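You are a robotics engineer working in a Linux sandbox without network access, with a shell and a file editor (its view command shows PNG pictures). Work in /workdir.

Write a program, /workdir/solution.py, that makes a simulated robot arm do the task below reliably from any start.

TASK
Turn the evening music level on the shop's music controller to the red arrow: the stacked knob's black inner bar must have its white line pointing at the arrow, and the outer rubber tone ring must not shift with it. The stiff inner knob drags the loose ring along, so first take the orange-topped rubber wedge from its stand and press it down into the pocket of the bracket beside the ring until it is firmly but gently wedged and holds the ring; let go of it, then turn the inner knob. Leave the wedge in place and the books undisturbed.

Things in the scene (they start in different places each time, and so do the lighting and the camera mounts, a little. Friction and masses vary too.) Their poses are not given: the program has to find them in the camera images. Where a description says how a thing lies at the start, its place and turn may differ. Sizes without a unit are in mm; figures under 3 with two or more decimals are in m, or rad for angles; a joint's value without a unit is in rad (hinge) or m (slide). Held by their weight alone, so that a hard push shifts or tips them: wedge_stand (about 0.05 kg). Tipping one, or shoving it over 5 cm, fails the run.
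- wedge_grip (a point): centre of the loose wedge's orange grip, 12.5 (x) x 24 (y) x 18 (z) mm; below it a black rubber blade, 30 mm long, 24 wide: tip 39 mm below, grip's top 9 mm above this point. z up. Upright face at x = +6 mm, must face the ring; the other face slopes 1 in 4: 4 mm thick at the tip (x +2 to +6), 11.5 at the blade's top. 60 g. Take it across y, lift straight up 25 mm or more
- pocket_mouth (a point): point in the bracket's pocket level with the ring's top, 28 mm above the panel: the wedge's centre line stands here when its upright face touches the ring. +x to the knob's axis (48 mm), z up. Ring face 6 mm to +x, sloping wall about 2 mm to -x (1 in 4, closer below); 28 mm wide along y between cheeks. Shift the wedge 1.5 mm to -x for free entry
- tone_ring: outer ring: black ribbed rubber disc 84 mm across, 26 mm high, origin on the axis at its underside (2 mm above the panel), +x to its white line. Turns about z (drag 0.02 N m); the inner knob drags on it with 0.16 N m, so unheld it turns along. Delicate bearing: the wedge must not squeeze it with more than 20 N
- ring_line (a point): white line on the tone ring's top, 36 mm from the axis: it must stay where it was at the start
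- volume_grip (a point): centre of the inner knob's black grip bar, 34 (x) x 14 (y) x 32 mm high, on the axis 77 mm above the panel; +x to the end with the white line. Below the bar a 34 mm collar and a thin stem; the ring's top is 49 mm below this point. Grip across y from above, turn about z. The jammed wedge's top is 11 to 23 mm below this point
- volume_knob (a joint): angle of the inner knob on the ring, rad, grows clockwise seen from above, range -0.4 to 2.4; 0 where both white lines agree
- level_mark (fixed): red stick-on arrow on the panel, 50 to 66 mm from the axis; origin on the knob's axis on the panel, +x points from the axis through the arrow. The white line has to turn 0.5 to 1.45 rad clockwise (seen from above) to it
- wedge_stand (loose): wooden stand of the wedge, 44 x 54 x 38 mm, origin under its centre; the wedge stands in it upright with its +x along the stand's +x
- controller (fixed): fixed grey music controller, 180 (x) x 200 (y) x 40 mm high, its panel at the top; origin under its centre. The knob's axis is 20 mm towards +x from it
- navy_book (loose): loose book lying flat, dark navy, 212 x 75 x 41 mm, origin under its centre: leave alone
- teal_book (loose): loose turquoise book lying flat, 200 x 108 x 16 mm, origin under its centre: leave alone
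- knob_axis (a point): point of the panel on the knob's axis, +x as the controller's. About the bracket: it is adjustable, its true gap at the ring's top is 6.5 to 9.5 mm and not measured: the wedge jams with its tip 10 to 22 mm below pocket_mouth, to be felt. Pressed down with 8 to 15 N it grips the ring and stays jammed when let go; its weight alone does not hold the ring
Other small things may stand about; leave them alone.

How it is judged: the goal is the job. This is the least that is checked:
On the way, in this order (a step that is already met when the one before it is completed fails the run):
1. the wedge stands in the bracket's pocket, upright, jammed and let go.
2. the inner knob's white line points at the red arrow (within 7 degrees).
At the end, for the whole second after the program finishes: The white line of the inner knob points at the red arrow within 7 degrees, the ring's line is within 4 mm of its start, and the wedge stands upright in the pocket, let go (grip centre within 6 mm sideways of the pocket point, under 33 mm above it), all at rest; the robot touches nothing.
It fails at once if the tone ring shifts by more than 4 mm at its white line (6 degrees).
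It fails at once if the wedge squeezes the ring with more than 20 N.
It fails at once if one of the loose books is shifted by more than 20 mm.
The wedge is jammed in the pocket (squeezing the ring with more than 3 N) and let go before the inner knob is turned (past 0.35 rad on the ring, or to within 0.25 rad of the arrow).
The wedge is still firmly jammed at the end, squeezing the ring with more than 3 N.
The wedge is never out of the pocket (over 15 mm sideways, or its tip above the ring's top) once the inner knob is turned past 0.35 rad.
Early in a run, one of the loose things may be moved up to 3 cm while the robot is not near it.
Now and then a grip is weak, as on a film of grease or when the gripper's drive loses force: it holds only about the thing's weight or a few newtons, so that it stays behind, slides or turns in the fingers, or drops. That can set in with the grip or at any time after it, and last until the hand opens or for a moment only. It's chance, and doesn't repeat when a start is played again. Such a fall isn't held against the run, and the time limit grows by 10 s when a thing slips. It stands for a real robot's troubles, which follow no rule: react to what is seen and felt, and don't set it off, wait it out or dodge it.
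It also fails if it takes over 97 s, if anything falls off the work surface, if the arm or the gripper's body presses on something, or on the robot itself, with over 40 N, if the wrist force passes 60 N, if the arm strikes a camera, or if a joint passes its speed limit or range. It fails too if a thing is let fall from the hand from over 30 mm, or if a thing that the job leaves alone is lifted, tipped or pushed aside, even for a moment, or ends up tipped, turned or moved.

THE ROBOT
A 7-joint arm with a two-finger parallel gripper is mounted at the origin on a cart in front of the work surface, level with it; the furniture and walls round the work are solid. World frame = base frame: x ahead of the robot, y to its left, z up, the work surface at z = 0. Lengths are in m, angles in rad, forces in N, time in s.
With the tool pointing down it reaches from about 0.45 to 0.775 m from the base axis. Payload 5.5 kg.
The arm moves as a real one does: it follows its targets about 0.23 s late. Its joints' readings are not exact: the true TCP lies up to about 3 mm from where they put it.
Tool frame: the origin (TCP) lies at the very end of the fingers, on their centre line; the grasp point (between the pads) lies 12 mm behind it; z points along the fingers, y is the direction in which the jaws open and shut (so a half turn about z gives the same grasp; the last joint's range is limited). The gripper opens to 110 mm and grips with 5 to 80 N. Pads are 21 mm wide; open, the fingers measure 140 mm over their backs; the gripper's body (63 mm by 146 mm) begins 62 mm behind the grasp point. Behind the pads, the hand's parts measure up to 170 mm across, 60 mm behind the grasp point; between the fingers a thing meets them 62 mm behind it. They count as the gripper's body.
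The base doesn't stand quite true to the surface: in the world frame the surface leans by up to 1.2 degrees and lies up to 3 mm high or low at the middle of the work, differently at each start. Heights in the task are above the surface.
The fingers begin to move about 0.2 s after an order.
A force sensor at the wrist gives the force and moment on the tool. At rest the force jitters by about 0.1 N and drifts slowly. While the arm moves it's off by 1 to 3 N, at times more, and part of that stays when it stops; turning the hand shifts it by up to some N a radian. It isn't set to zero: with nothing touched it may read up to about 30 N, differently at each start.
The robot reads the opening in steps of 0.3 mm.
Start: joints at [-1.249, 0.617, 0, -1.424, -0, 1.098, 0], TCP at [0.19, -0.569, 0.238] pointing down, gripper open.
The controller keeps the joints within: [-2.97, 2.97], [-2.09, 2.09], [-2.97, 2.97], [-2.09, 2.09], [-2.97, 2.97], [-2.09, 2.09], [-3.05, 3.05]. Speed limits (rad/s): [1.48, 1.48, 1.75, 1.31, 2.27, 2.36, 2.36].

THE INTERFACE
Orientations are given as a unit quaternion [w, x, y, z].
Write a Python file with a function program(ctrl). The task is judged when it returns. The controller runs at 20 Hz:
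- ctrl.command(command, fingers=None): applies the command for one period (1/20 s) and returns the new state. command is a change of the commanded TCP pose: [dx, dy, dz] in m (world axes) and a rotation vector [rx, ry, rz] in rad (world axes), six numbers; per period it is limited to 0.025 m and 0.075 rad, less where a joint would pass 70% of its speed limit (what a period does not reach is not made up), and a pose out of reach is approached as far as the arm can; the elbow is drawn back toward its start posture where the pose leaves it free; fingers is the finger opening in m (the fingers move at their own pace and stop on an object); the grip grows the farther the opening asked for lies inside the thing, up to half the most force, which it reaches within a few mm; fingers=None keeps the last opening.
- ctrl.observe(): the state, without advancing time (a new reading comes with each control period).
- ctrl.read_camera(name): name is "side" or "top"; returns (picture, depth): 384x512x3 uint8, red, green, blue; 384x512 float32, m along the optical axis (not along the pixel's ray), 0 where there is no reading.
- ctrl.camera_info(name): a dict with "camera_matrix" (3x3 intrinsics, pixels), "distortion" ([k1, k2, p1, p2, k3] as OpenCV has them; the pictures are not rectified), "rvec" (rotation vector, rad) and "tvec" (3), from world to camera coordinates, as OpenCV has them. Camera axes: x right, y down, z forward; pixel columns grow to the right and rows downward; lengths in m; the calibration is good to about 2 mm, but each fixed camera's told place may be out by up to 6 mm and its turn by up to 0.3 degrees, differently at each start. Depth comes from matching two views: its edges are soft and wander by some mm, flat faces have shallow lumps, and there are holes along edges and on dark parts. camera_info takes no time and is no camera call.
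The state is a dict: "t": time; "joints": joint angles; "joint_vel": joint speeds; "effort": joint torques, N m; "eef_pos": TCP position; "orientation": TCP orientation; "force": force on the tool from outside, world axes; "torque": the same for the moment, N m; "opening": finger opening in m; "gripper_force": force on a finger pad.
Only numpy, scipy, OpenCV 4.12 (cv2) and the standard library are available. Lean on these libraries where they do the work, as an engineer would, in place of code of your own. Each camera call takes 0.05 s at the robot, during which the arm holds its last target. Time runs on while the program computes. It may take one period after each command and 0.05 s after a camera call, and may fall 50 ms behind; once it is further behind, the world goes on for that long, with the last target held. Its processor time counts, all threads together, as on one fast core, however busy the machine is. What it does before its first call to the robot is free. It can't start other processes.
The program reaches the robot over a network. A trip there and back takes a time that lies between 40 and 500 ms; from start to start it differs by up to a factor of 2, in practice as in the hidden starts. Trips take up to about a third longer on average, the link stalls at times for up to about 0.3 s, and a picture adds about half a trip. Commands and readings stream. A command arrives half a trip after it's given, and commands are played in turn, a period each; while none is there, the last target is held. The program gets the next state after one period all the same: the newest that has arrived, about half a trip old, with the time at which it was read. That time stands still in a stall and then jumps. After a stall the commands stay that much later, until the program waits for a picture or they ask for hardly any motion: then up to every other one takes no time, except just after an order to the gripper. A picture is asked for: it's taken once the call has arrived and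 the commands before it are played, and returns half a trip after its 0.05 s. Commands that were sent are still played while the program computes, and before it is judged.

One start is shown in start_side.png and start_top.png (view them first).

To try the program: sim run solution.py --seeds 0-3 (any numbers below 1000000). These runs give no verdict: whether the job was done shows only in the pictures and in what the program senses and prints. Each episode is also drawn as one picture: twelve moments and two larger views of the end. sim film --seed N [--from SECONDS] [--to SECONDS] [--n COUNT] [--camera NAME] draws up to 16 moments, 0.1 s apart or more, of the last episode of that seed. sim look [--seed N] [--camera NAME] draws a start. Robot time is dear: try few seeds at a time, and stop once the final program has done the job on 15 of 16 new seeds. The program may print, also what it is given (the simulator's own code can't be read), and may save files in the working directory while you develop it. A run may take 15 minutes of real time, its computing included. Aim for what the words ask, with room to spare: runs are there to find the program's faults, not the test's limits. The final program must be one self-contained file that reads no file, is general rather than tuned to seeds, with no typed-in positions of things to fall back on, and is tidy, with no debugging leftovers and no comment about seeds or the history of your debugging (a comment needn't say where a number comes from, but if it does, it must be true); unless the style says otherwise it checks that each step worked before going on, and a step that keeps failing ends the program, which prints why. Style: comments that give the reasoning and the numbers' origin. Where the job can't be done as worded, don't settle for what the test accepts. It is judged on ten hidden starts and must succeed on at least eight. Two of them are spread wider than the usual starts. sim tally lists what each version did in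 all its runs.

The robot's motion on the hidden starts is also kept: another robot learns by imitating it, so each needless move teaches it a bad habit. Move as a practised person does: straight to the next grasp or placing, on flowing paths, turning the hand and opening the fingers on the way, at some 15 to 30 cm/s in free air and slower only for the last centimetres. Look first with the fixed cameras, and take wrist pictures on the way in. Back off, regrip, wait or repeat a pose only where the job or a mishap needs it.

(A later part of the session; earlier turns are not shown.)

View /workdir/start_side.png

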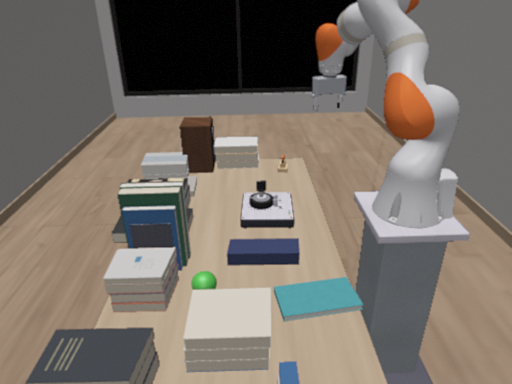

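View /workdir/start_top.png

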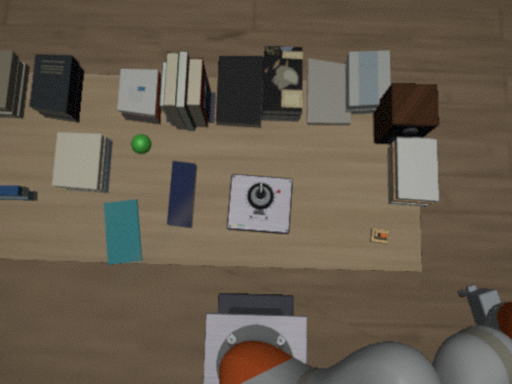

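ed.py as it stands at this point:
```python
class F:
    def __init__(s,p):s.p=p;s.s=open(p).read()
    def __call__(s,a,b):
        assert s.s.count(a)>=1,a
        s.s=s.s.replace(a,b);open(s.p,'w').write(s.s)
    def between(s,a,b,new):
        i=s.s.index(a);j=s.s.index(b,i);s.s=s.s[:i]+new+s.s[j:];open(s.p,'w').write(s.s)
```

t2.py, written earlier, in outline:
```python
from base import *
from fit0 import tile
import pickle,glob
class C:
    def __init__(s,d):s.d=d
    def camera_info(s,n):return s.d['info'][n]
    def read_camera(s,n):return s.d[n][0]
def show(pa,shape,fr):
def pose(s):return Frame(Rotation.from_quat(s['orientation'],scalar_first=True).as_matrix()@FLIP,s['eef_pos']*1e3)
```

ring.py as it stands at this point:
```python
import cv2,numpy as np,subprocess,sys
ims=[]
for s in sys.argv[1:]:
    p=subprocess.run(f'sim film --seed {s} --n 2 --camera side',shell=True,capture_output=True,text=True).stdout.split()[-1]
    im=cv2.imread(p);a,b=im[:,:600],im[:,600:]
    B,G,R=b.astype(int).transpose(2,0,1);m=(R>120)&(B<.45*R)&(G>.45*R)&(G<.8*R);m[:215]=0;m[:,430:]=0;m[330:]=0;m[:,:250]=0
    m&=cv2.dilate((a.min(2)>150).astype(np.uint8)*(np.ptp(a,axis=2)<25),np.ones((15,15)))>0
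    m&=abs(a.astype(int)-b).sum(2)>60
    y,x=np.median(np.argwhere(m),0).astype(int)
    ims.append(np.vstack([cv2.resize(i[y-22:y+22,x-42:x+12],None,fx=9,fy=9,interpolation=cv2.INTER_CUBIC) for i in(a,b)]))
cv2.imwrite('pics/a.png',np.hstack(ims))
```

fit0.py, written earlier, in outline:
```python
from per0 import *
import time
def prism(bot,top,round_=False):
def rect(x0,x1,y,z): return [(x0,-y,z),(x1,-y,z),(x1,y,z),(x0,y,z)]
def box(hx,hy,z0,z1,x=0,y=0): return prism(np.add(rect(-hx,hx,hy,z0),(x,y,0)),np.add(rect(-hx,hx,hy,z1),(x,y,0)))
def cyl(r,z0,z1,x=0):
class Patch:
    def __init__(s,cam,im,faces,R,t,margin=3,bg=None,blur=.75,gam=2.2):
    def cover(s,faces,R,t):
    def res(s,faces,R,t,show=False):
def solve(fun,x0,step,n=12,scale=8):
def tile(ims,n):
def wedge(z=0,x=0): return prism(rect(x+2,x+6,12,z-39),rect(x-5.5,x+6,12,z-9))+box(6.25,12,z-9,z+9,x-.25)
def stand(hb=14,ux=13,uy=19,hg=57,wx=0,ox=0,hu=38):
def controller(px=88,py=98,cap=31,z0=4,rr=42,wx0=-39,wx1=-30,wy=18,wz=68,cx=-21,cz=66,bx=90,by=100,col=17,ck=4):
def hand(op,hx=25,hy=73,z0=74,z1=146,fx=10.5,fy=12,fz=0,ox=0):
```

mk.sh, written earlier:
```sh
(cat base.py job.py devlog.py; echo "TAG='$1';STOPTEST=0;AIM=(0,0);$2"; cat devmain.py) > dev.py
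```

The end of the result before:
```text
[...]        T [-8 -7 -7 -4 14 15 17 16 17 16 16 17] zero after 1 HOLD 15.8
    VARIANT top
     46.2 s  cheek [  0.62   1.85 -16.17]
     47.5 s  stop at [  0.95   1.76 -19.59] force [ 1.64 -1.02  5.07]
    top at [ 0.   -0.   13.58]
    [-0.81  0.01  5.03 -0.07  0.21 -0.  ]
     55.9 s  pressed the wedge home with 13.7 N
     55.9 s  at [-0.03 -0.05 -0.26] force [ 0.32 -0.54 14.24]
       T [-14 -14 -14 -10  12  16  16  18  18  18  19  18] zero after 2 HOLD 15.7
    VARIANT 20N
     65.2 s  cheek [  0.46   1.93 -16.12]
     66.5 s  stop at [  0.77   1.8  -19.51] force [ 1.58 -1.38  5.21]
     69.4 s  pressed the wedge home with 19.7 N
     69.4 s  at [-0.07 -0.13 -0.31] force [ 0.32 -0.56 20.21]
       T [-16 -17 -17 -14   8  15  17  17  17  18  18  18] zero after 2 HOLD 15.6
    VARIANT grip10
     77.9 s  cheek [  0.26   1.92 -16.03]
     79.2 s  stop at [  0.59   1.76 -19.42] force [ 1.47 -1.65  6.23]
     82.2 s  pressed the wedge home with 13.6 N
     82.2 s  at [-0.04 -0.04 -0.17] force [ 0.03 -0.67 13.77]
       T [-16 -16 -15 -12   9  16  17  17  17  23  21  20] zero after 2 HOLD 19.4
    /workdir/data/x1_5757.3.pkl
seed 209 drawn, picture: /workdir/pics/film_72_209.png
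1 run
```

```bash
cd /workdir && export OMP_NUM_THREADS=1; python3 - <<'E'
from ed import F
x=F('xp.py')
x("arm.hold(.2);j.press_wedge()","press(j,st,F=20)")
x("by=2.75,spin=1.3","by=2.6,spin=.9");x("by=.2,spin=.3","by=.14,spin=.15");x("y-st['by']+.04","y-st['by']+.01");x("T[::2]","T[::1]")
x("arm.move(arm.target.at(z=40),speed=200);arm.move(arm.target.at(z=10,yaw=2.4),spin=1.4);arm.move(arm.target.at(z=-5))","arm.move(arm.target.at(z=40),speed=200);arm.move(arm.target.at(z=10,yaw=2.4),spin=1.4)")
E
sh mk.sh x2 ""; cat xp.py >> dev.py; cat >> dev.py <<'E'
VARIANTS=[('same',press),('top',top_press),('20N',lambda j,s:press(j,s,F=20)),('twice',lambda j,s:press(j,s,n=2))]
E
sim run dev.py --seeds 209 | tail -32
```

```text
     57 56 58 56] zero after 32 HOLD 25.3
    VARIANT same
     34.2 s  cheek [  0.79   1.79 -16.21]
     35.5 s  stop at [  1.07   1.77 -19.48] force [ 1.55 -0.62  4.68]
     38.1 s  pressed the wedge home with 13.5 N
     38.1 s  at [-0.04 -0.01 -0.16] force [-0.09 -0.66 13.85]
       T [ 9  9  9 10  8  9 10 13 12 15 14 14 15 15 15 15 20 15 17 16 17 17 17 17 16 19 18] zero after 0 HOLD 17.5
    VARIANT top
     46.6 s  cheek [  0.57   1.95 -16.01]
     48.0 s  stop at [  0.9    1.86 -19.41] force [ 1.6  -1.03  4.86]
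    top at [ 0.01 -0.   13.42]
    [-1.01 -0.38  5.47 -0.06  0.23  0.  ]
     56.5 s  pressed the wedge home with 13.6 N
     56.5 s  at [-0.05 -0.05 -0.23] force [ 0.32 -0.52 14.06]
       T [10 11 10 11 10 10 11 13 16 16 16 19 16 17 20 19 18 19 22 20 17 22 19 23 19 20 17] zero after 1 HOLD 19.3
    VARIANT 20N
     65.8 s  cheek [  0.41   1.95 -15.93]
     67.2 s  stop at [  0.74   1.87 -19.36] force [ 1.54 -0.96  5.71]
     70.1 s  pressed the wedge home with 19.6 N
     70.1 s  at [-0.08 -0.03 -0.32] force [ 0.44 -0.96 20.03]
       T [14 13 13 13 14 13 15 15 20 20 24 25 26 25 29 26 21 22 22 24 25 24 28 27 23 22 24] zero after 2 HOLD 23.2
    VARIANT twice
     78.6 s  cheek [  0.25   1.85 -15.88]
     79.4 s  stop at [  0.39   1.84 -17.25] force [ 0.53 -0.43  4.61]
     82.0 s  pressed the wedge home with 13.5 N
     82.0 s  at [-0.04 -0.04 -0.16] force [ 0.05 -0.32 13.86]
     85.0 s  pressed the wedge home with 13.7 N
     85.0 s  at [-0.04 -0.01 -0.15] force [-0.12 -0.71 14.1 ]
       T [11 11 11 11 11 12 13 13 18 17 18 18 17 20 18 21 18 17 20 18 22 21 18 19 21 22 19] zero after 1 HOLD 18.9
    /workdir/data/x2_5757.3.pkl
seed 209 drawn, picture: /workdir/pics/film_73_209.png
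1 run
```

```bash
cd /workdir && export OMP_NUM_THREADS=1; python3 - <<'E'
import numpy as np,pickle,glob
np.set_printoptions(precision=2,suppress=True,linewidth=220)
for f in sorted(glob.glob('data/e[678]*')+glob.glob('data/[fgh]*'),key=lambda f:f[8:]):
    d=pickle.load(open(f,'rb'));R=d['notes']['R'];m=d['notes']['mouth'];L=d['log'];tags=[x[0] for x in L]
    if 'regrip' not in tags or 'lower_blade' not in tags:continue
    e=tags.index('regrip');s=e
    while tags[s-1]=='lower_blade':s-=1
    P=L[s:e];W=np.array([[-x[3]['torque']@R[:,1]/.22,x[3]['torque']@R[:,0]/.22,x[3]['force']@R[:,2]] for x in P]);W-=W[8:24].mean(0);W=W[:-5]
    k=(W[:,0]>.8)&(abs(W[:,1])<.4)
    pd=[x for x in L if x[0]=='push_down'];F=np.array([x[3]['force']@R[:,2] for x in pd+[x for x in L if x[0]=='press_wedge']]);
    if k.sum()>4:r=W[k,2].mean()/W[k,0].mean();print(f[5:-4],k.sum(),W[k].mean(0),'ratio %.2f mu %.2f'%(r,np.tan(np.arctan(r)-.245)),'press %.1f'%(F.max()-F[0]))
    else:print(f[5:-4],'press %.1f'%(F.max()-F[0]))
E
```

```text
e6_5330.3 34 [ 1.19 -0.1   1.12] ratio 0.94 mu 0.56 press 17.8
e8_5344.4 16 [ 1.39 -0.07  1.25] ratio 0.90 mu 0.53 press 17.3
f5_5344.4 26 [1.18 0.01 1.1 ] ratio 0.94 mu 0.56 press 15.5
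g1_5380.9 press 16.9
e8_5414.8 32 [1.71 0.   1.87] ratio 1.09 mu 0.66 press 14.7
f4_5414.8 41 [ 0.98 -0.06  0.97] ratio 0.99 mu 0.60 press 15.0
e7_5441.2 31 [ 1.43 -0.    1.25] ratio 0.88 mu 0.51 press 14.6
e6_5441.2 28 [ 1.69 -0.05  1.53] ratio 0.91 mu 0.54 press 16.1
e8_5456.3 press 14.4
f1_5456.3 24 [ 1.77 -0.09  1.95] ratio 1.10 mu 0.67 press 14.7
e6_5488.7 press 18.0
e7_5488.7 16 [ 1.77 -0.08  1.61] ratio 0.91 mu 0.54 press 16.1
e8_5491.6 5 [ 0.91 -0.26  1.2 ] ratio 1.32 mu 0.80 press 14.4
e8_5506.6 22 [ 1.43 -0.04  1.51] ratio 1.06 mu 0.64 press 16.7
f6_5506.6 9 [1.38 0.09 1.43] ratio 1.04 mu 0.62 press 15.1
h1_5506.6 18 [ 1.58 -0.02  1.54] ratio 0.97 mu 0.58 press 14.6
e8_5512.3 press 14.6
e8_5520.6 16 [ 1.25 -0.05  1.16] ratio 0.93 mu 0.55 press 17.4
f3_5520.6 33 [ 1.21 -0.02  0.94] ratio 0.78 mu 0.44 press 16.5
e8_5521.0 26 [ 1.52 -0.01  1.45] ratio 0.95 mu 0.57 press 14.4
f1_5521.0 25 [1.56 0.01 1.46] ratio 0.94 mu 0.56 press 15.0
e8_5583.8 10 [ 1.91 -0.    2.  ] ratio 1.05 mu 0.63 press 13.8
e8_5618.4 press 14.1
e8_5642.4 15 [ 1.75 -0.01  1.35] ratio 0.77 mu 0.43 press 16.5
h1_5642.4 6 [ 1.35 -0.11  0.93] ratio 0.69 mu 0.37 press 14.4
f2_5642.4 press 15.6
e6_5653.5 19 [0.85 0.05 0.87] ratio 1.02 mu 0.61 press 15.3
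g2_5757.3 24 [1.94 0.01 1.96] ratio 1.01 mu 0.61 press 14.5
h1_5757.3 press 14.3
h0_5757.3 24 [1.86 0.03 1.82] ratio 0.98 mu 0.59 press 14.9
e8_5775.9 31 [1.52 0.05 1.42] ratio 0.93 mu 0.55 press 15.4
```

```bash
cd /workdir && export OMP_NUM_THREADS=1; python3 - <<'E'
from ed import F
x=F('xp.py')
x("F=14,n=1,grip=20","F=15,n=1,grip=20,dwell=0");x("    arm.hold(.3,fingers=42);PRESS=14","    if dwell:arm.hold(dwell)\n    arm.hold(.3,fingers=42);PRESS=14")
x("np.mean(T[-6:])","np.mean(T[-14:])")
E
sh mk.sh x3 ""; cat xp.py >> dev.py; cat >> dev.py <<'E'
VARIANTS=[('grip12',lambda j,s:press(j,s,grip=12)),('same',press),('grip12',lambda j,s:press(j,s,grip=12)),('dwell',lambda j,s:press(j,s,dwell=1.5))]
E
sim run dev.py --seeds 209 | grep "VARI\|HOLD\|pressed\|peak\|T \["
```

```text
  peaks (forces smoothed over 0.04 s; joint_speed as a share of its limit): {'wrist_N': 20.29, 'joint_speed': 0.56}
     20.4 s  pressed the wedge home with 19.7 N
       T [15 14 16 14 15 16 15 16 17 17 18 17 18 19 20 21 22 24 23 25 25 27 29 29 29 31 31 32 34 34 35 36 37 36 38 38 39 40 41 42 42 44 44 44 45 46 46 46 46 47 46 48 47 48 49 48 48 48 49 49 48 48 48 53 55 55
     56 55 55 55] zero after 31 HOLD 20.7
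    VARIANT grip12
     38.2 s  pressed the wedge home with 14.6 N
       T [ 9  9  8  9  9  9 10 13 13 13 15 17 16 15 17 15 17 19 18 15 16 16 17 16 20 17 17] zero after -0 HOLD 16.9
    VARIANT same
     50.8 s  pressed the wedge home with 14.5 N
       T [ 9  9  9  9  9  9 10 11 12 13 15 16 18 20 16 16 16 16 20 21 19 18 18 21 22 20 22] zero after 1 HOLD 18.2
    VARIANT grip12
     63.7 s  pressed the wedge home with 14.5 N
       T [12 12 13 12 12 12 13 16 20 18 20 16 18 17 22 19 22 22 21 20 21 20 19 20 17 17 22] zero after 1 HOLD 18.9
    VARIANT dwell
     76.2 s  pressed the wedge home with 14.4 N
       T [11 12 11 12 12 12 12 14 17 18 18 20 17 22 17 22 18 19 22 20 22 19 24 19 20 18 19] zero after 2 HOLD 18.1
```

```bash
cd /workdir && export OMP_NUM_THREADS=1; cat > t7.py <<'E'
from t2 import *
def prof(view,axis):
    angles=np.arange(-.7,.51,.02)
    spokes=np.array([(r*np.cos(a),r*np.sin(a),28) for a in angles for r in (35,37)])
    u,v=view.camera.project(axis.world(spokes)).T
    b=ndimage.map_coordinates(view.picture.mean(2),[v,u],order=3).reshape(len(angles),-1).mean(1)
    b=b-ndimage.grey_opening(b,21)
    return angles[ndimage.gaussian_filter1d(b,2).argmax()],b.max()
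for f in sorted(glob.glob('data/e[4578]*')+glob.glob('data/[fg]*')):
    d=pickle.load(open(f,'rb'));top,side=Camera(C(d),'top'),Camera(C(d),'side')
    S=[View(side,*r) for t,n,r,s,i in d['pics'] if n=='side'];T=[View(top,*r) for t,n,r,s,i in d['pics'] if n=='top']
    ax,line=find_controller(T[0],T[0].table());Ts=S[0].table()
    a2,_=fit_on_table(S[0],controller_shape(line),Ts.at(*Ts.local(ax.p)[:2],40,ax.yaw),[(x,y,0) for x in(-10,0,10) for y in(-15,0,15)])
    print(f,np.array([prof(v,a2) for v in(S[0],S[-2],S[-1])]).ravel())
E
python3 t7.py
```

```text
data/e4_5330.3.pkl [ 0.   24.95  0.   26.09  0.   26.87]
data/e4_5653.5.pkl [-0.16 29.28 -0.16 29.58 -0.16 29.36]
data/e5_5330.3.pkl [ 0.   27.56  0.   25.19  0.   25.12]
data/e5_5653.5.pkl [-0.16 28.98 -0.16 30.03 -0.14 29.35]
data/e7_5330.3.pkl [ 0.   27.56  0.   25.65 -0.7  27.78]
data/e7_5441.2.pkl [-0.7   7.65 -0.7   9.79 -0.7   8.81]
data/e7_5488.7.pkl [-0.02 24.5   0.   24.08  0.   23.23]
data/e7_5653.5.pkl [-0.16 28.98 -0.14 29.6  -0.16 30.03]
data/e8_5344.4.pkl [ 0.12 42.45  0.1  44.32  0.1  39.94]
data/e8_5414.8.pkl [ 0.04 19.49  0.04 18.74  0.04 19.41]
data/e8_5456.3.pkl [ 0.08 30.27  0.08 32.    0.08 31.12]
data/e8_5491.6.pkl [ 0.04 25.9   0.04 24.31  0.04 25.74]
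data/e8_5506.6.pkl [-0.14 28.45 -0.14 30.76 -0.14 29.67]
data/e8_5512.3.pkl [-0.1  15.75 -0.1  15.73 -0.1  15.15]
data/e8_5520.6.pkl [-0.02 35.39 -0.02 34.62 -0.02 33.78]
data/e8_5521.0.pkl [ 0.06 31.31  0.06 31.98  0.06 27.29]
data/e8_5583.8.pkl [-0.02 24.11 -0.04 23.2  -0.02 24.69]
data/e8_5618.4.pkl [-0.08 20.76 -0.1  22.3  -0.08 22.56]
data/e8_5642.4.pkl [-0.1  40.19 -0.1  37.59 -0.1  39.91]
data/e8_5775.9.pkl [-0.16 26.29 -0.16 24.78 -0.16 23.66]
data/f1_5456.3.pkl [ 0.08 34.41  0.08 31.89  0.08 31.43]
data/f1_5521.0.pkl [ 0.06 31.74  0.06 31.99  0.06 33.39]
data/f2_5642.4.pkl [-0.1  40.19 -0.1  39.5  -0.1  39.43]
data/f3_5520.6.pkl [-0.02 35.39 -0.02 34.72 -0.02 35.43]
data/f4_5414.8.pkl [ 0.04 19.49  0.04 17.98  0.04 17.93]
data/f5_5344.4.pkl [ 0.1  44.52  0.1  44.63  0.1  45.85]
data/f6_5506.6.pkl [-0.14 28.99 -0.14 28.47 -0.14 29.47]
data/g1_5380.9.pkl [-0.08 33.09 -0.08 32.77 -0.06 33.5 ]
data/g2_5757.3.pkl [ 0.   18.8   0.02 18.27  0.   18.52]
```

```bash
cd /workdir && export OMP_NUM_THREADS=1; cat > ed7.py <<'E'
from ed import F
b=F('base.py')
b("def find_arrow(view, axis):",'''def find_ring_line(view, axis):
    """The angle of the ring's white line, which starts near +x; None if it does not stand out there."""
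    angles = np.arange(-0.5, 0.51, 0.02)
    spots = np.array([(r * np.cos(a), r * np.sin(a), 28) for a in angles for r in (35, 37)])
    u, v = view.camera.project(axis.world(spots)).T
    brightness = ndimage.map_coordinates(view.picture.mean(2), [v, u]).reshape(len(angles), -1).mean(1)
    contrast = ndimage.white_tophat(brightness, 21)
    return angles[ndimage.gaussian_filter1d(contrast, 2).argmax()] if contrast.max() > 10 else None


def find_arrow(view, axis):''')
b("4. The knob's bar is gripped and turned, with the hand yielding to its axis.","4. The knob's bar is gripped and turned, with the hand yielding to its axis. A last picture\n   shows whether wedge and ring have stayed where they were.")
j=F('job.py')
j("PRESS = 14.0         # N; of the 8 to 15 N that jam the wedge, more holds the ring better","PRESS = 15.0         # N; the top of the 8 to 15 N that jam the wedge, as the hold grows with it")
j("TRIES = 4\n","KNOB_SPEED = 0.45    # rad/s; turned faster, the knob drags harder on the ring\nTRIES = 4\n")
j("PRESS - 0.6:","PRESS - 0.7:  # the rest is still on its way")
j("arm.path(goal, spin=0.8)","arm.path(goal, spin=KNOB_SPEED)")
j("""        seen, _ = fit_on_table(self.backdrop, controller_shape(self.line), guess, search)
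        self.side_sees("axis", seen.p,""","""        self.side_axis, _ = fit_on_table(self.backdrop, controller_shape(self.line), guess, search)
        self.side_sees("axis", self.side_axis.p,""")
j("""        self.turn_knob()

""","""        self.turn_knob()
        self.check_result()

""")
j("""        self.find_wedge_in_pocket(self.side.look())
        self.say("done")
""","")
j("""    # ---- the wedge
""","""    def check_result(self):
        view = self.side.look()
        self.find_wedge_in_pocket(view)
        before, after = (find_ring_line(v, self.side_axis) for v in (self.backdrop, view))
        if before is None:
            self.say("done, but the ring's line is too faint to be checked")
        elif after is None or abs(after - before) > 0.11:  # 4 mm at the line
            raise Failure("the tone ring has turned with the knob")
        else:
            self.say(f"done; the ring's line has moved {36 * abs(after - before):.1f} mm")

    # ---- the wedge
""")
j("keep about 1.5 N against the cheek","keep a steady 1.5 N against the cheek")
E
python3 ed7.py; cat base.py job.py | grep -v '#DEV$' > solution.py; python3 -m pyflakes solution.py; awk 'length>120' solution.py; sim run solution.py --seeds 209 | grep -v "drawn\|printed";sim run solution.py --seeds 300-303 | grep -v "drawn\|printed"; python3 ring.py 300 301 302 303
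```

View /workdir/pics/a.png

```text
seed 209: ran (28.95 s, 0.4 s of it while the program computed)
  peaks (forces smoothed over 0.04 s; joint_speed as a share of its limit): {'wrist_N': 15.6, 'joint_speed': 0.55}
      0.0 s  the knob has to turn 55 degrees
     20.7 s  pressed the wedge home with 14.4 N
     26.0 s  by the hand's angle the bar is 1.0 degrees from the arrow
     27.1 s  done; the ring's line has moved 0.0 mm
1 run
seed 300: ran (25.97 s, 0.38 s of it while the program computed)
  peaks (forces smoothed over 0.04 s; joint_speed as a share of its limit): {'wrist_N': 15.5, 'joint_speed': 0.41}
      0.0 s  the knob has to turn 47 degrees
     18.1 s  pressed the wedge home with 14.3 N
     23.1 s  by the hand's angle the bar is 0.9 degrees from the arrow
     24.2 s  done; the ring's line has moved 0.0 mm
seed 301: ran (25.63 s, 0.47 s of it while the program computed)
  peaks (forces smoothed over 0.04 s; joint_speed as a share of its limit): {'wrist_N': 15.88, 'joint_speed': 0.28}
      0.0 s  the knob has to turn 47 degrees
     17.6 s  pressed the wedge home with 14.3 N
     22.7 s  by the hand's angle the bar is 1.1 degrees from the arrow
     23.8 s  done; the ring's line has moved 0.0 mm
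seed 302: ran (29.33 s, 0.41 s of it while the program computed)
  peaks (forces smoothed over 0.04 s; joint_speed as a share of its limit): {'wrist_N': 14.91, 'joint_speed': 0.31}
      0.0 s  the knob has to turn 52 degrees
     21.1 s  pressed the wedge home with 14.3 N
     26.3 s  by the hand's angle the bar is 0.9 degrees from the arrow
     27.5 s  done; the ring's line has moved 0.0 mm
seed 303: ran (25.44 s, 0.37 s of it while the program computed)
  peaks (forces smoothed over 0.04 s; joint_speed as a share of its limit): {'wrist_N': 15.38, 'joint_speed': 0.29}
      0.0 s  the knob has to turn 55 degrees
     17.5 s  pressed the wedge home with 14.4 N
     22.6 s  by the hand's angle the bar is 1.0 degrees from the arrow
     23.8 s  done; the ring's line has moved 0.0 mm
4 run
```

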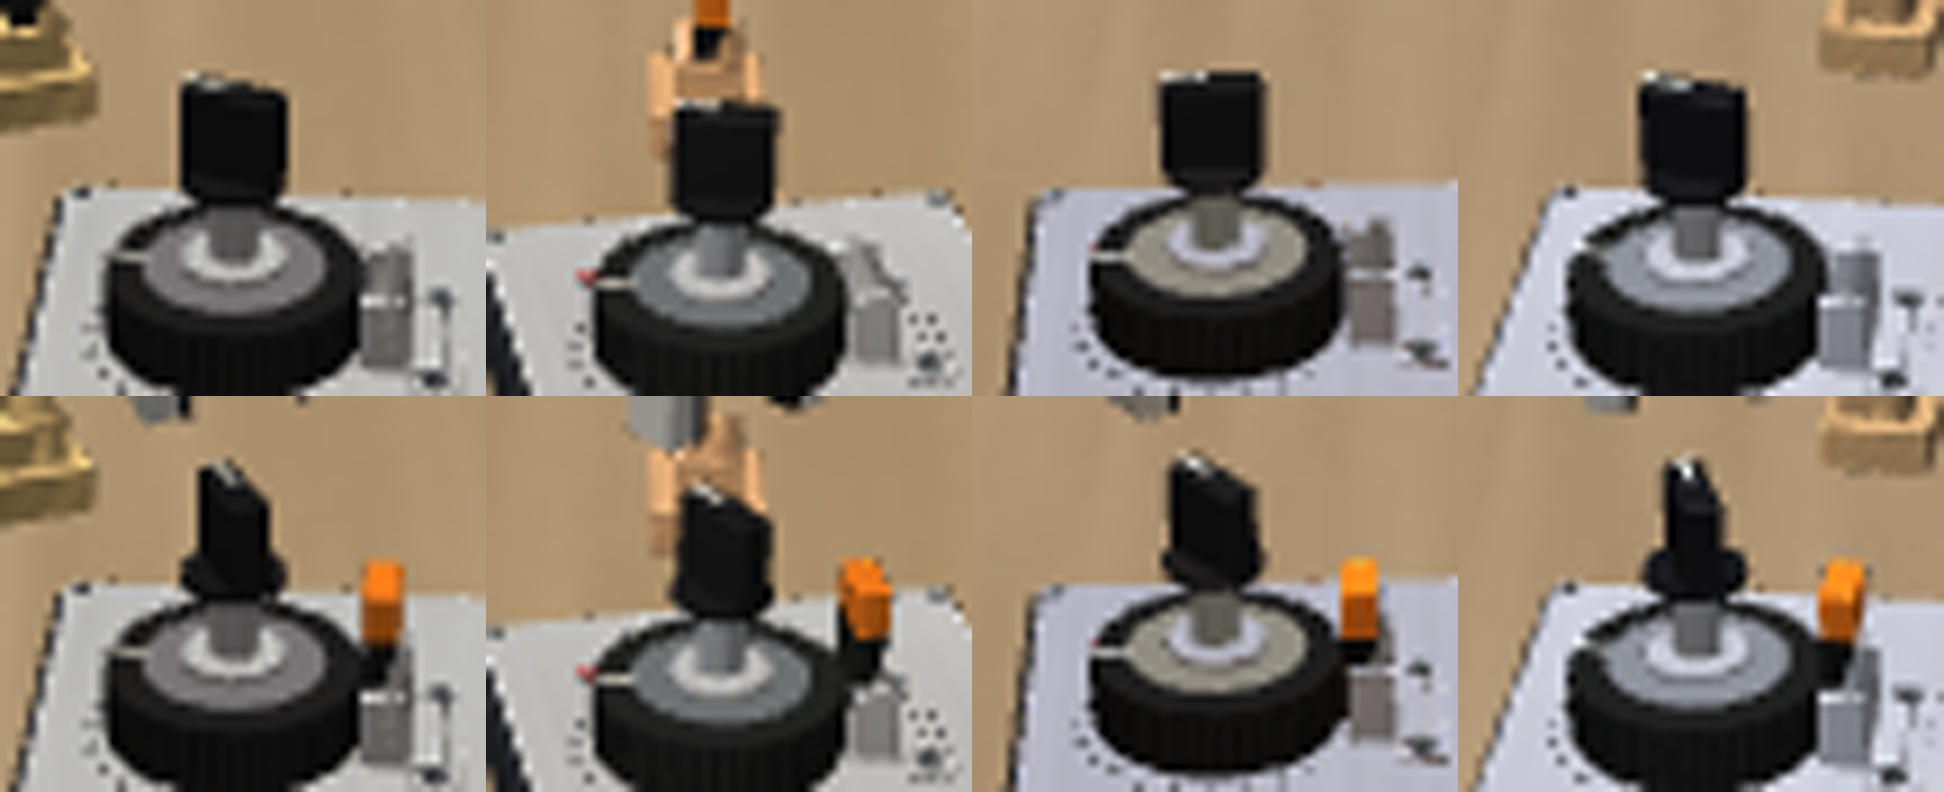

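```bash
cd /workdir && export OMP_NUM_THREADS=1; cat > lk.py <<'E'
import cv2,numpy as np,subprocess,sys
from scipy import ndimage
from fit0 import tile
ims=[]
for s in sys.argv[1:]:
  row=[]
  for cam in('top','side'):
    p=subprocess.run(f'sim look --seed {s} --camera {cam}',shell=True,capture_output=True,text=True).stdout.split()[-1]
    im=cv2.imread(p)[...,::-1].astype(float);r,g,b=im.transpose(2,0,1)
    m=(r>90)&(b<.5*r)&(g>.3*r)&(g<.8*r) if cam=='top' else (r>90)&(b<.6*r)&(g>.3*r)&(g<.75*r)
    k=(r>120)&(b<.42*r)&(g>.45*r)&(g<.75*r)
    if cam=='top':k[280:]=0;k[:150]=0;k[:,:120]=0;k[:,430:]=0
    else:k[:145]=0;k[290:]=0;k[:,345:]=0;k[:,215:][:]&=True;k[:,:215]=0
    y,x=np.median(np.argwhere(k),0).astype(int);w=np.s_[y-12:y+18,x-14:x+14];o=im[w].copy();o2=o.copy();o2[m[w]]=(255,0,255)
    row.append(cv2.resize(np.hstack([o,o2]),None,fx=4,fy=4,interpolation=0))
  ims.append(np.vstack(row))
cv2.imwrite('pics/a.png',tile(ims,8))
E
python3 lk.py 301 $(seq 400 430)
```

View /workdir/pics/a.png

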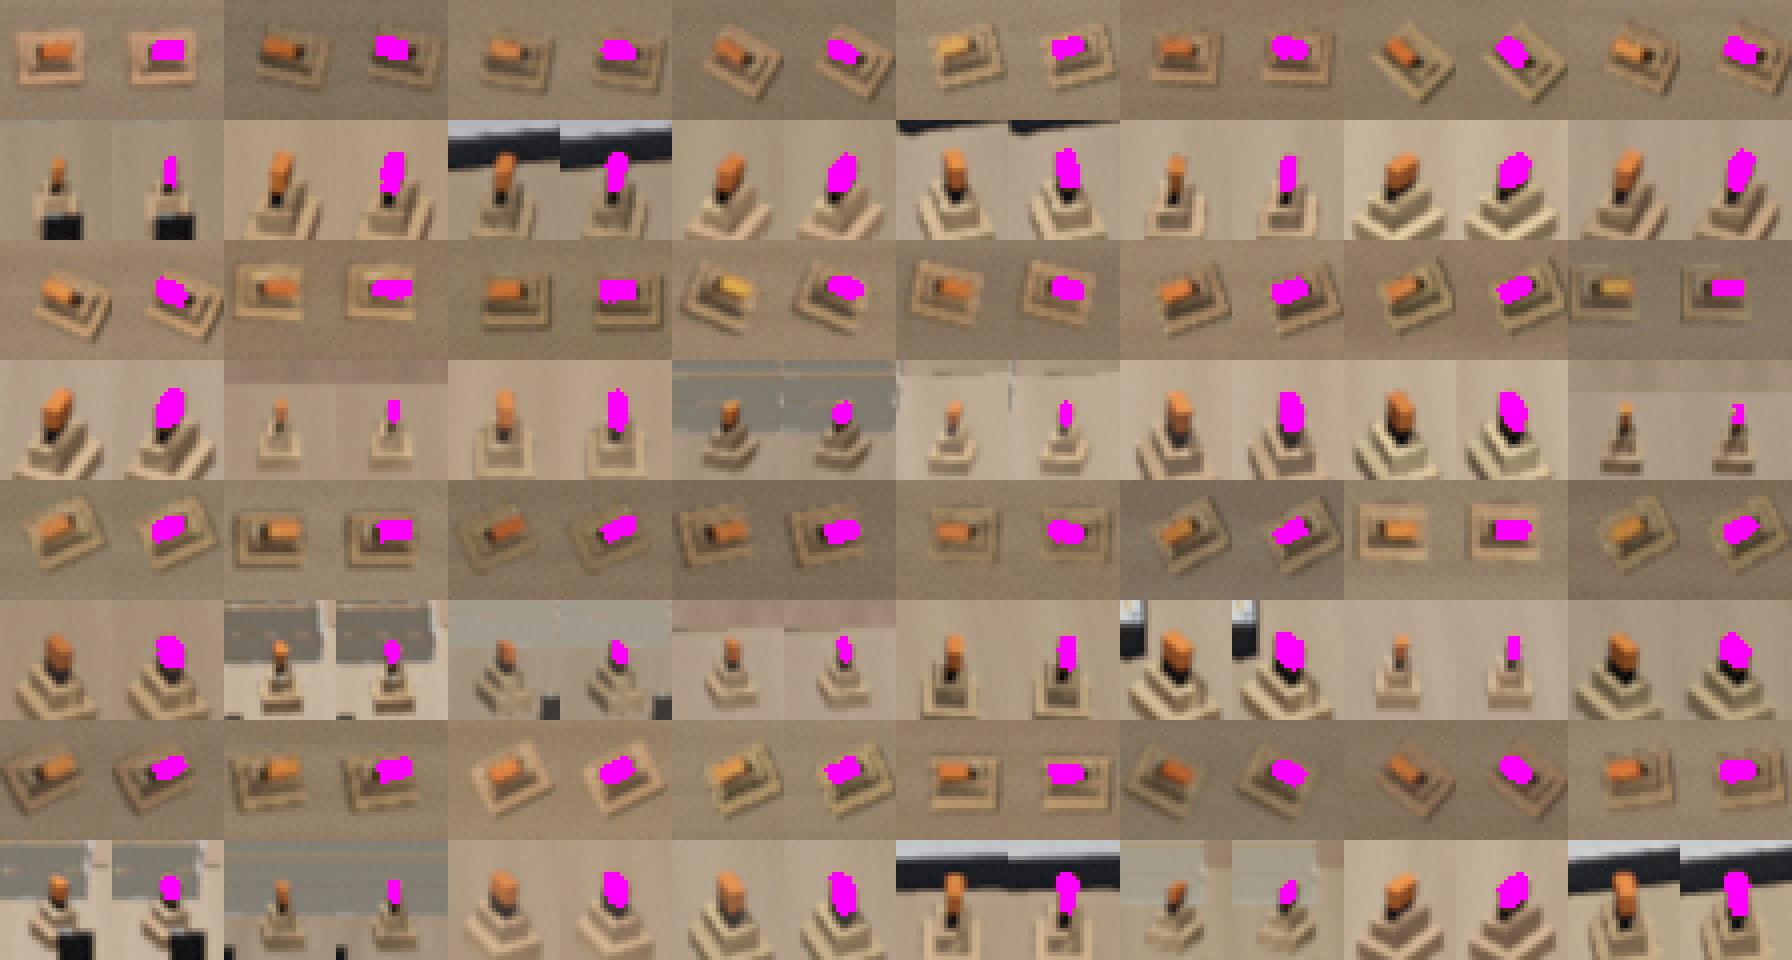

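```bash
cd /workdir && sim run solution.py --seeds 304-307 | grep -v "drawn\|printed"; python3 ring.py 304 305 306 307; cp pics/a.png pics/b.png; sim run solution.py --seeds 308-311 | grep -v "drawn\|printed"; python3 ring.py 308 309 310 311
```

View /workdir/pics/b.png

View /workdir/pics/a.png

```text
seed 304: ran (27.27 s, 0.48 s of it while the program computed)
  peaks (forces smoothed over 0.04 s; joint_speed as a share of its limit): {'wrist_N': 15.35, 'joint_speed': 0.56}
      0.0 s  the knob has to turn 74 degrees
     18.6 s  pressed the wedge home with 14.4 N
     24.4 s  by the hand's angle the bar is 1.1 degrees from the arrow
     25.6 s  done; the ring's line has moved 0.7 mm
seed 305: ran (28.98 s, 0.4 s of it while the program computed)
  peaks (forces smoothed over 0.04 s; joint_speed as a share of its limit): {'wrist_N': 15.97, 'joint_speed': 0.36}
      0.0 s  the knob has to turn 70 degrees
     20.0 s  pressed the wedge home with 14.6 N
     26.0 s  by the hand's angle the bar is 0.8 degrees from the arrow
     27.1 s  done; the ring's line has moved 0.0 mm
seed 306: ran (25.29 s, 0.41 s of it while the program computed)
  peaks (forces smoothed over 0.04 s; joint_speed as a share of its limit): {'wrist_N': 15.47, 'joint_speed': 0.27}
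      0.0 s  the knob has to turn 52 degrees
     17.3 s  pressed the wedge home with 14.3 N
     22.4 s  by the hand's angle the bar is 0.8 degrees from the arrow
     23.6 s  done; the ring's line has moved 0.0 mm
seed 307: ran (30.97 s, 0.53 s of it while the program computed)
  peaks (forces smoothed over 0.04 s; joint_speed as a share of its limit): {'wrist_N': 15.14, 'joint_speed': 0.36}
      0.0 s  the knob has to turn 51 degrees
     22.9 s  pressed the wedge home with 14.5 N
     28.1 s  by the hand's angle the bar is 0.9 degrees from the arrow
     29.2 s  done; the ring's line has moved 0.0 mm
4 run
seed 308: ran (29.82 s, 0.47 s of it while the program computed)
  peaks (forces smoothed over 0.04 s; joint_speed as a share of its limit): {'wrist_N': 15.12, 'joint_speed': 0.37}
      0.0 s  the knob has to turn 53 degrees
     21.7 s  pressed the wedge home with 14.5 N
     26.9 s  by the hand's angle the bar is 0.9 degrees from the arrow
     28.1 s  done; the ring's line has moved 0.0 mm
seed 309: ran (28.5 s, 0.42 s of it while the program computed)
  peaks (forces smoothed over 0.04 s; joint_speed as a share of its limit): {'wrist_N': 15.41, 'joint_speed': 0.26}
      0.0 s  the knob has to turn 45 degrees
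     20.7 s  pressed the wedge home with 14.4 N
     25.6 s  by the hand's angle the bar is 0.9 degrees from the arrow
     26.7 s  done; the ring's line has moved 0.0 mm
seed 310: ran (26.78 s, 0.4 s of it while the program computed)
  peaks (forces smoothed over 0.04 s; joint_speed as a share of its limit): {'wrist_N': 15.04, 'joint_speed': 0.28}
      0.0 s  the knob has to turn 60 degrees
     18.5 s  pressed the wedge home with 14.3 N
     23.9 s  by the hand's angle the bar is 1.0 degrees from the arrow
     25.1 s  done; the ring's line has moved 0.0 mm
seed 311: ran (28.92 s, 0.51 s of it while the program computed)
  peaks (forces smoothed over 0.04 s; joint_speed as a share of its limit): {'wrist_N': 14.87, 'joint_speed': 0.32}
      0.0 s  the knob has to turn 52 degrees
     21.2 s  pressed the wedge home with 14.3 N
     26.1 s  by the hand's angle the bar is 1.0 degrees from the arrow
     27.3 s  done; the ring's line has moved 0.0 mm
4 run
```

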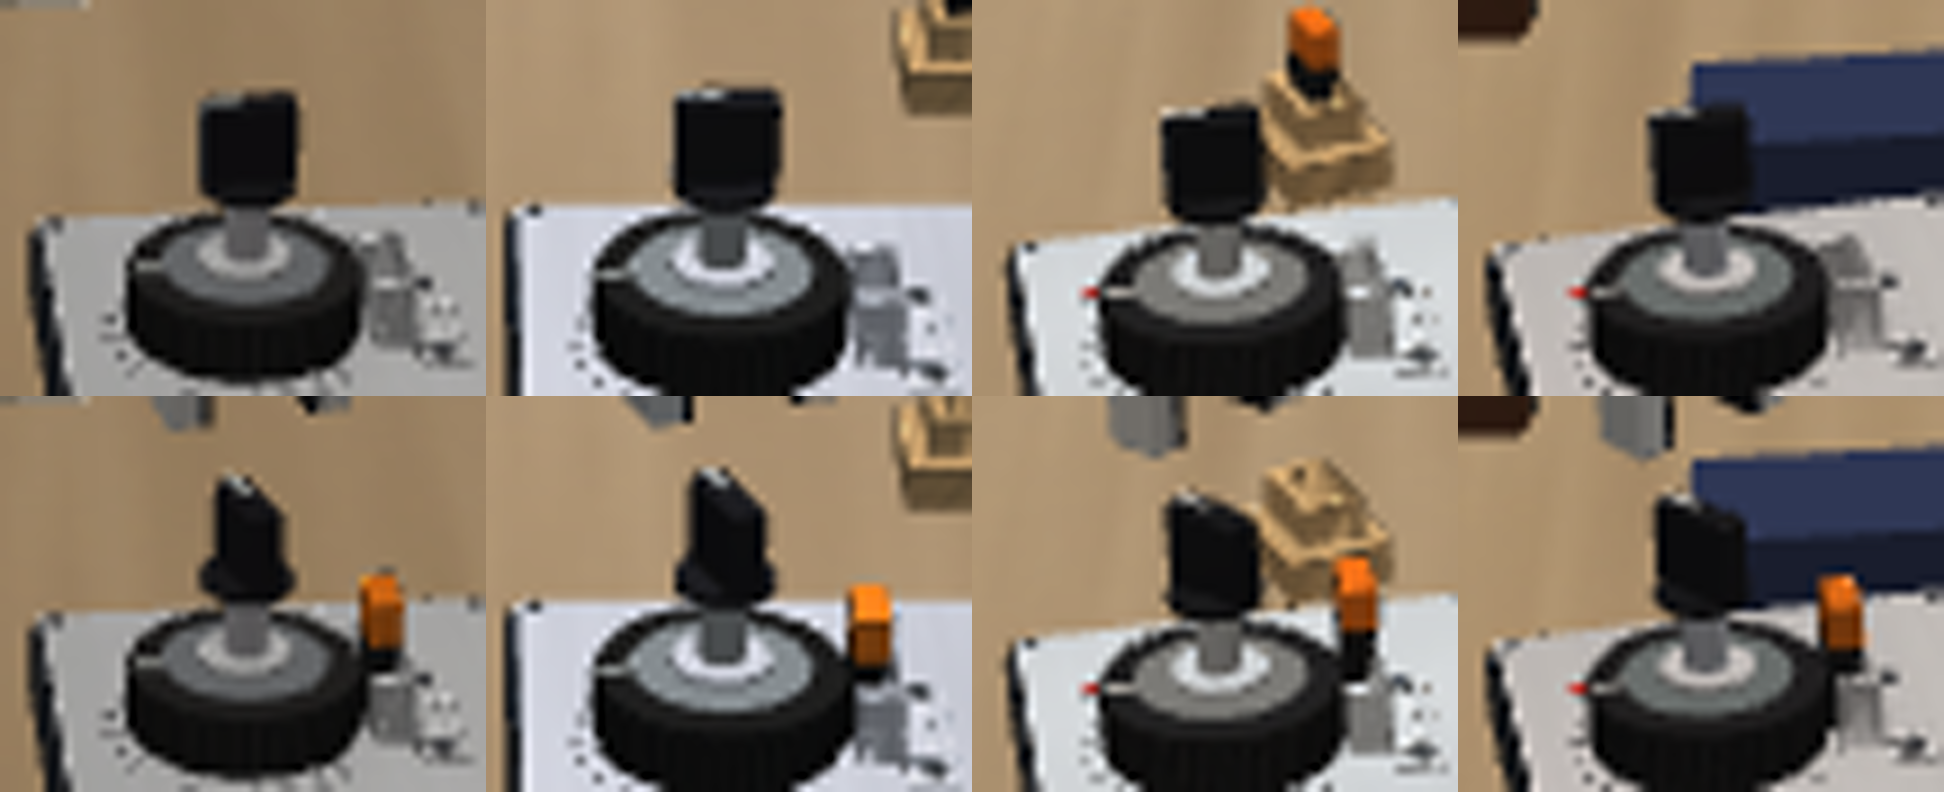

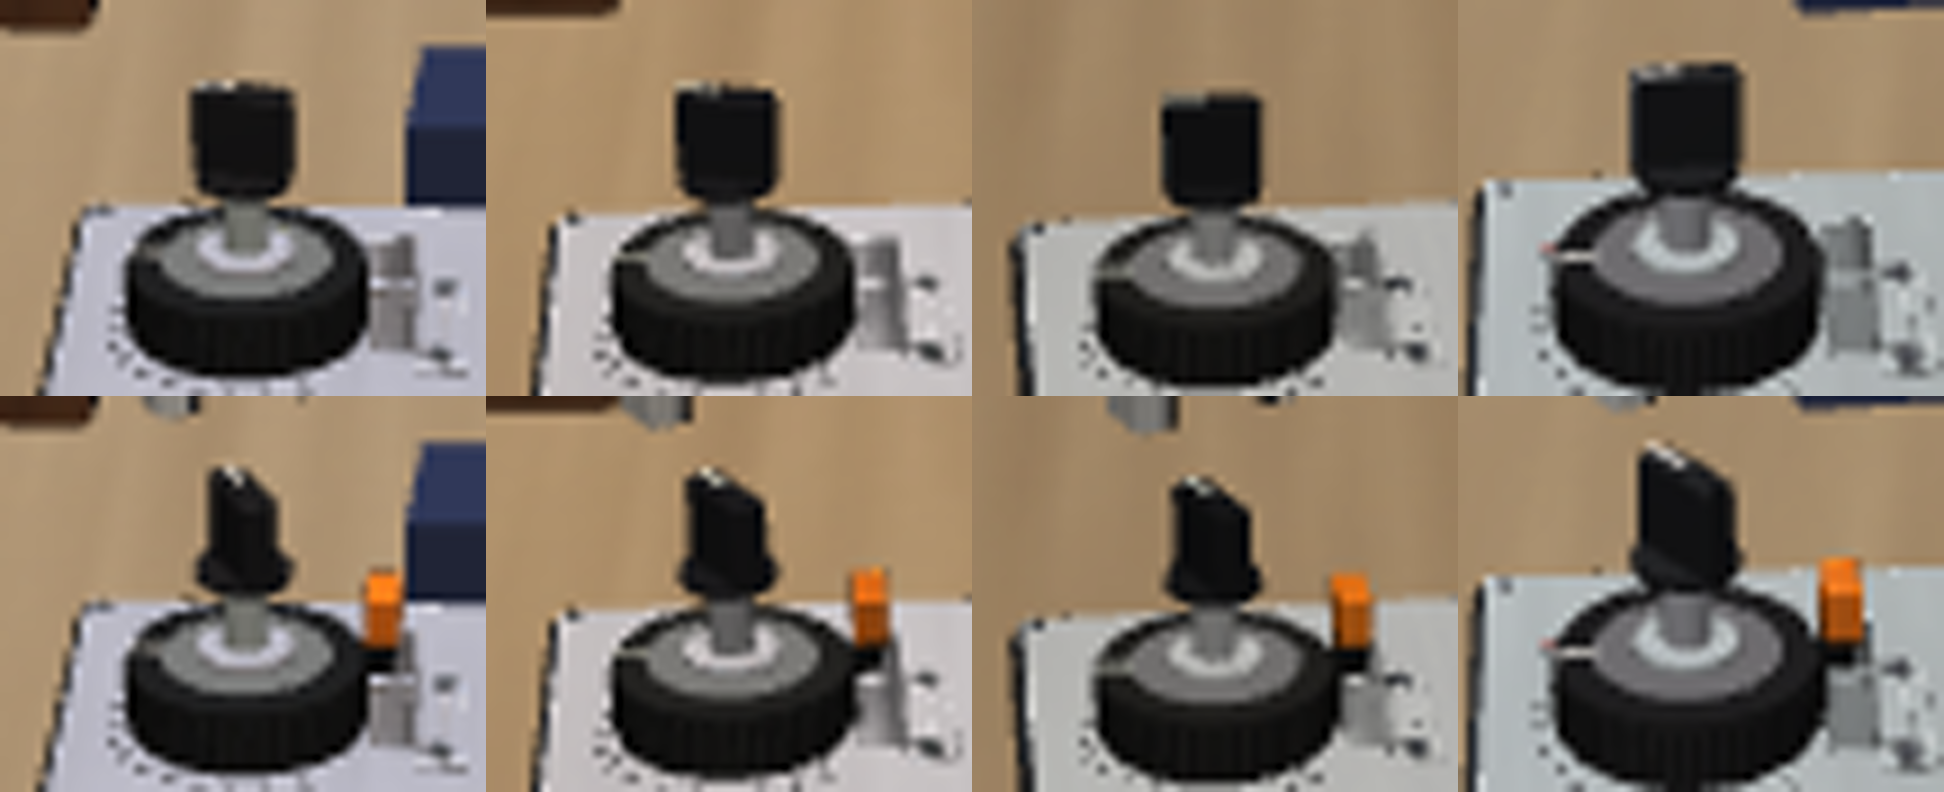

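```bash
cd /workdir && sim run solution.py --seeds 312-315 | grep -v "drawn\|printed"; python3 ring.py 312 313 314 315; sim tally | tail -22; grep -n -i "seed\|debug\|DEV\|open(" solution.py; wc -l solution.py
```

View /workdir/pics/a.png

```text
seed 312: ran (26.92 s, 0.4 s of it while the program computed)
  peaks (forces smoothed over 0.04 s; joint_speed as a share of its limit): {'wrist_N': 15.72, 'joint_speed': 0.41}
      0.0 s  the knob has to turn 62 degrees
     18.4 s  pressed the wedge home with 14.6 N
     24.0 s  by the hand's angle the bar is 1.0 degrees from the arrow
     25.1 s  done; the ring's line has moved 0.0 mm
seed 313: ran (24.94 s, 0.39 s of it while the program computed)
  peaks (forces smoothed over 0.04 s; joint_speed as a share of its limit): {'wrist_N': 15.66, 'joint_speed': 0.31}
      0.0 s  the knob has to turn 54 degrees
     17.0 s  pressed the wedge home with 14.6 N
     22.1 s  by the hand's angle the bar is 1.1 degrees from the arrow
     23.2 s  done; the ring's line has moved 0.0 mm
seed 314: ran (29.78 s, 0.41 s of it while the program computed)
  peaks (forces smoothed over 0.04 s; joint_speed as a share of its limit): {'wrist_N': 15.24, 'joint_speed': 0.33}
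      0.0 s  the knob has to turn 42 degrees
     22.2 s  pressed the wedge home with 14.3 N
     26.9 s  by the hand's angle the bar is 0.9 degrees from the arrow
     28.1 s  done; the ring's line has moved 0.7 mm
seed 315: ran (25.59 s, 0.43 s of it while the program computed)
  peaks (forces smoothed over 0.04 s; joint_speed as a share of its limit): {'wrist_N': 15.1, 'joint_speed': 0.28}
      0.0 s  the knob has to turn 49 degrees
     17.9 s  pressed the wedge home with 14.4 N
     22.8 s  by the hand's angle the bar is 1.0 degrees from the arrow
     23.9 s  done; the ring's line has moved 0.0 mm
4 run
versions 1-17: 42 runs
version 18, dev.py: 1 runs, on seeds 17; peak wrist force 15 N, highest fall 0 mm, largest shift of a thing to be left alone 0 mm
version 19, dev.py: 1 runs, on seeds 18; peak wrist force 14 N, highest fall 0 mm, largest shift of a thing to be left alone 0 mm
version 20, solution.py: 8 runs, on seeds 100-107; peak wrist force 18 N, highest fall 0 mm, largest shift of a thing to be left alone 2 mm
version 21, dev.py: 1 runs, on seeds 104; peak wrist force 16 N, highest fall 0 mm, largest shift of a thing to be left alone 1 mm
version 22, solution.py: 13 runs, on seeds 104,200-211; peak wrist force 15 N, highest fall 1 mm, largest shift of a thing to be left alone 2 mm
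version 23, dev.py: 1 runs, on seeds 209; peak wrist force 14 N, highest fall 0 mm, largest shift of a thing to be left alone 0 mm
version 24, dev.py: 1 runs, on seeds 209; peak wrist force 15 N, highest fall 0 mm, largest shift of a thing to be left alone 0 mm
version 25, dev.py: 3 runs, on seeds 14,18,209; peak wrist force 14 N, highest fall 0 mm, largest shift of a thing to be left alone 1 mm
version 26, dev.py: 1 runs, on seeds 209; peak wrist force 21 N, highest fall 0 mm, largest shift of a thing to be left alone 0 mm
version 27, dev.py: 1 runs, on seeds 209; peak wrist force 21 N, highest fall 0 mm, largest shift of a thing to be left alone 1 mm
version 28, dev.py: 1 runs, on seeds 209; peak wrist force 20 N, highest fall 0 mm, largest shift of a thing to be left alone 0 mm
version 29, solution.py as it stands: 17 runs, on seeds 209,300-315; peak wrist force 16 N, highest fall 0 mm, largest shift of a thing to be left alone 2 mm
1045 solution.py
```

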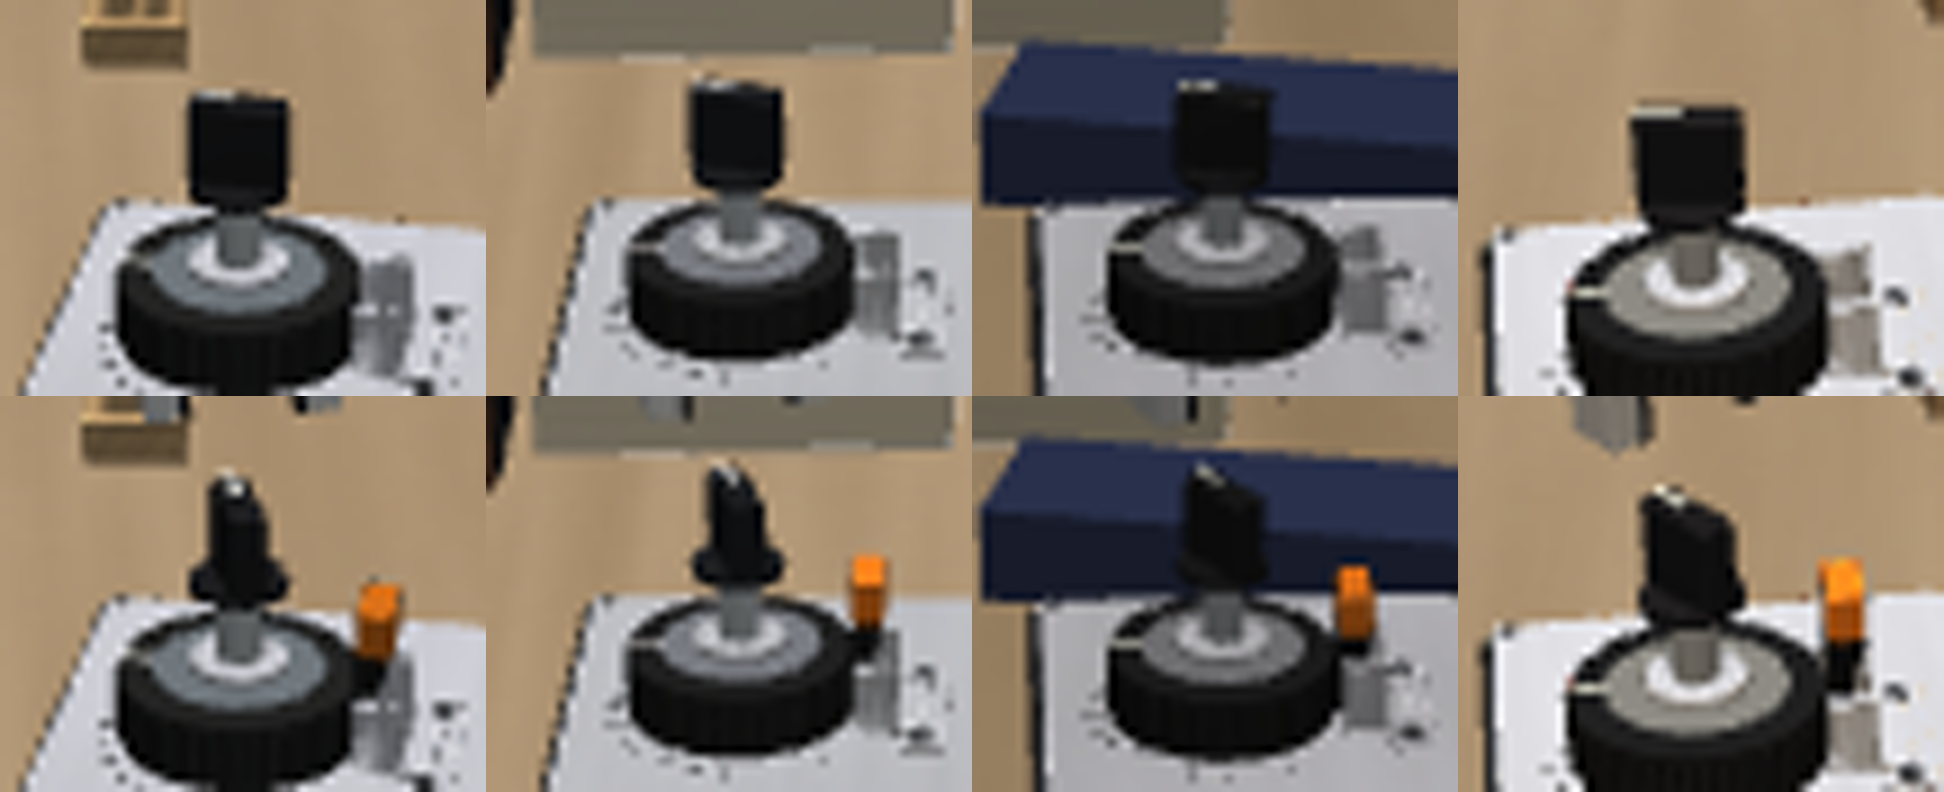

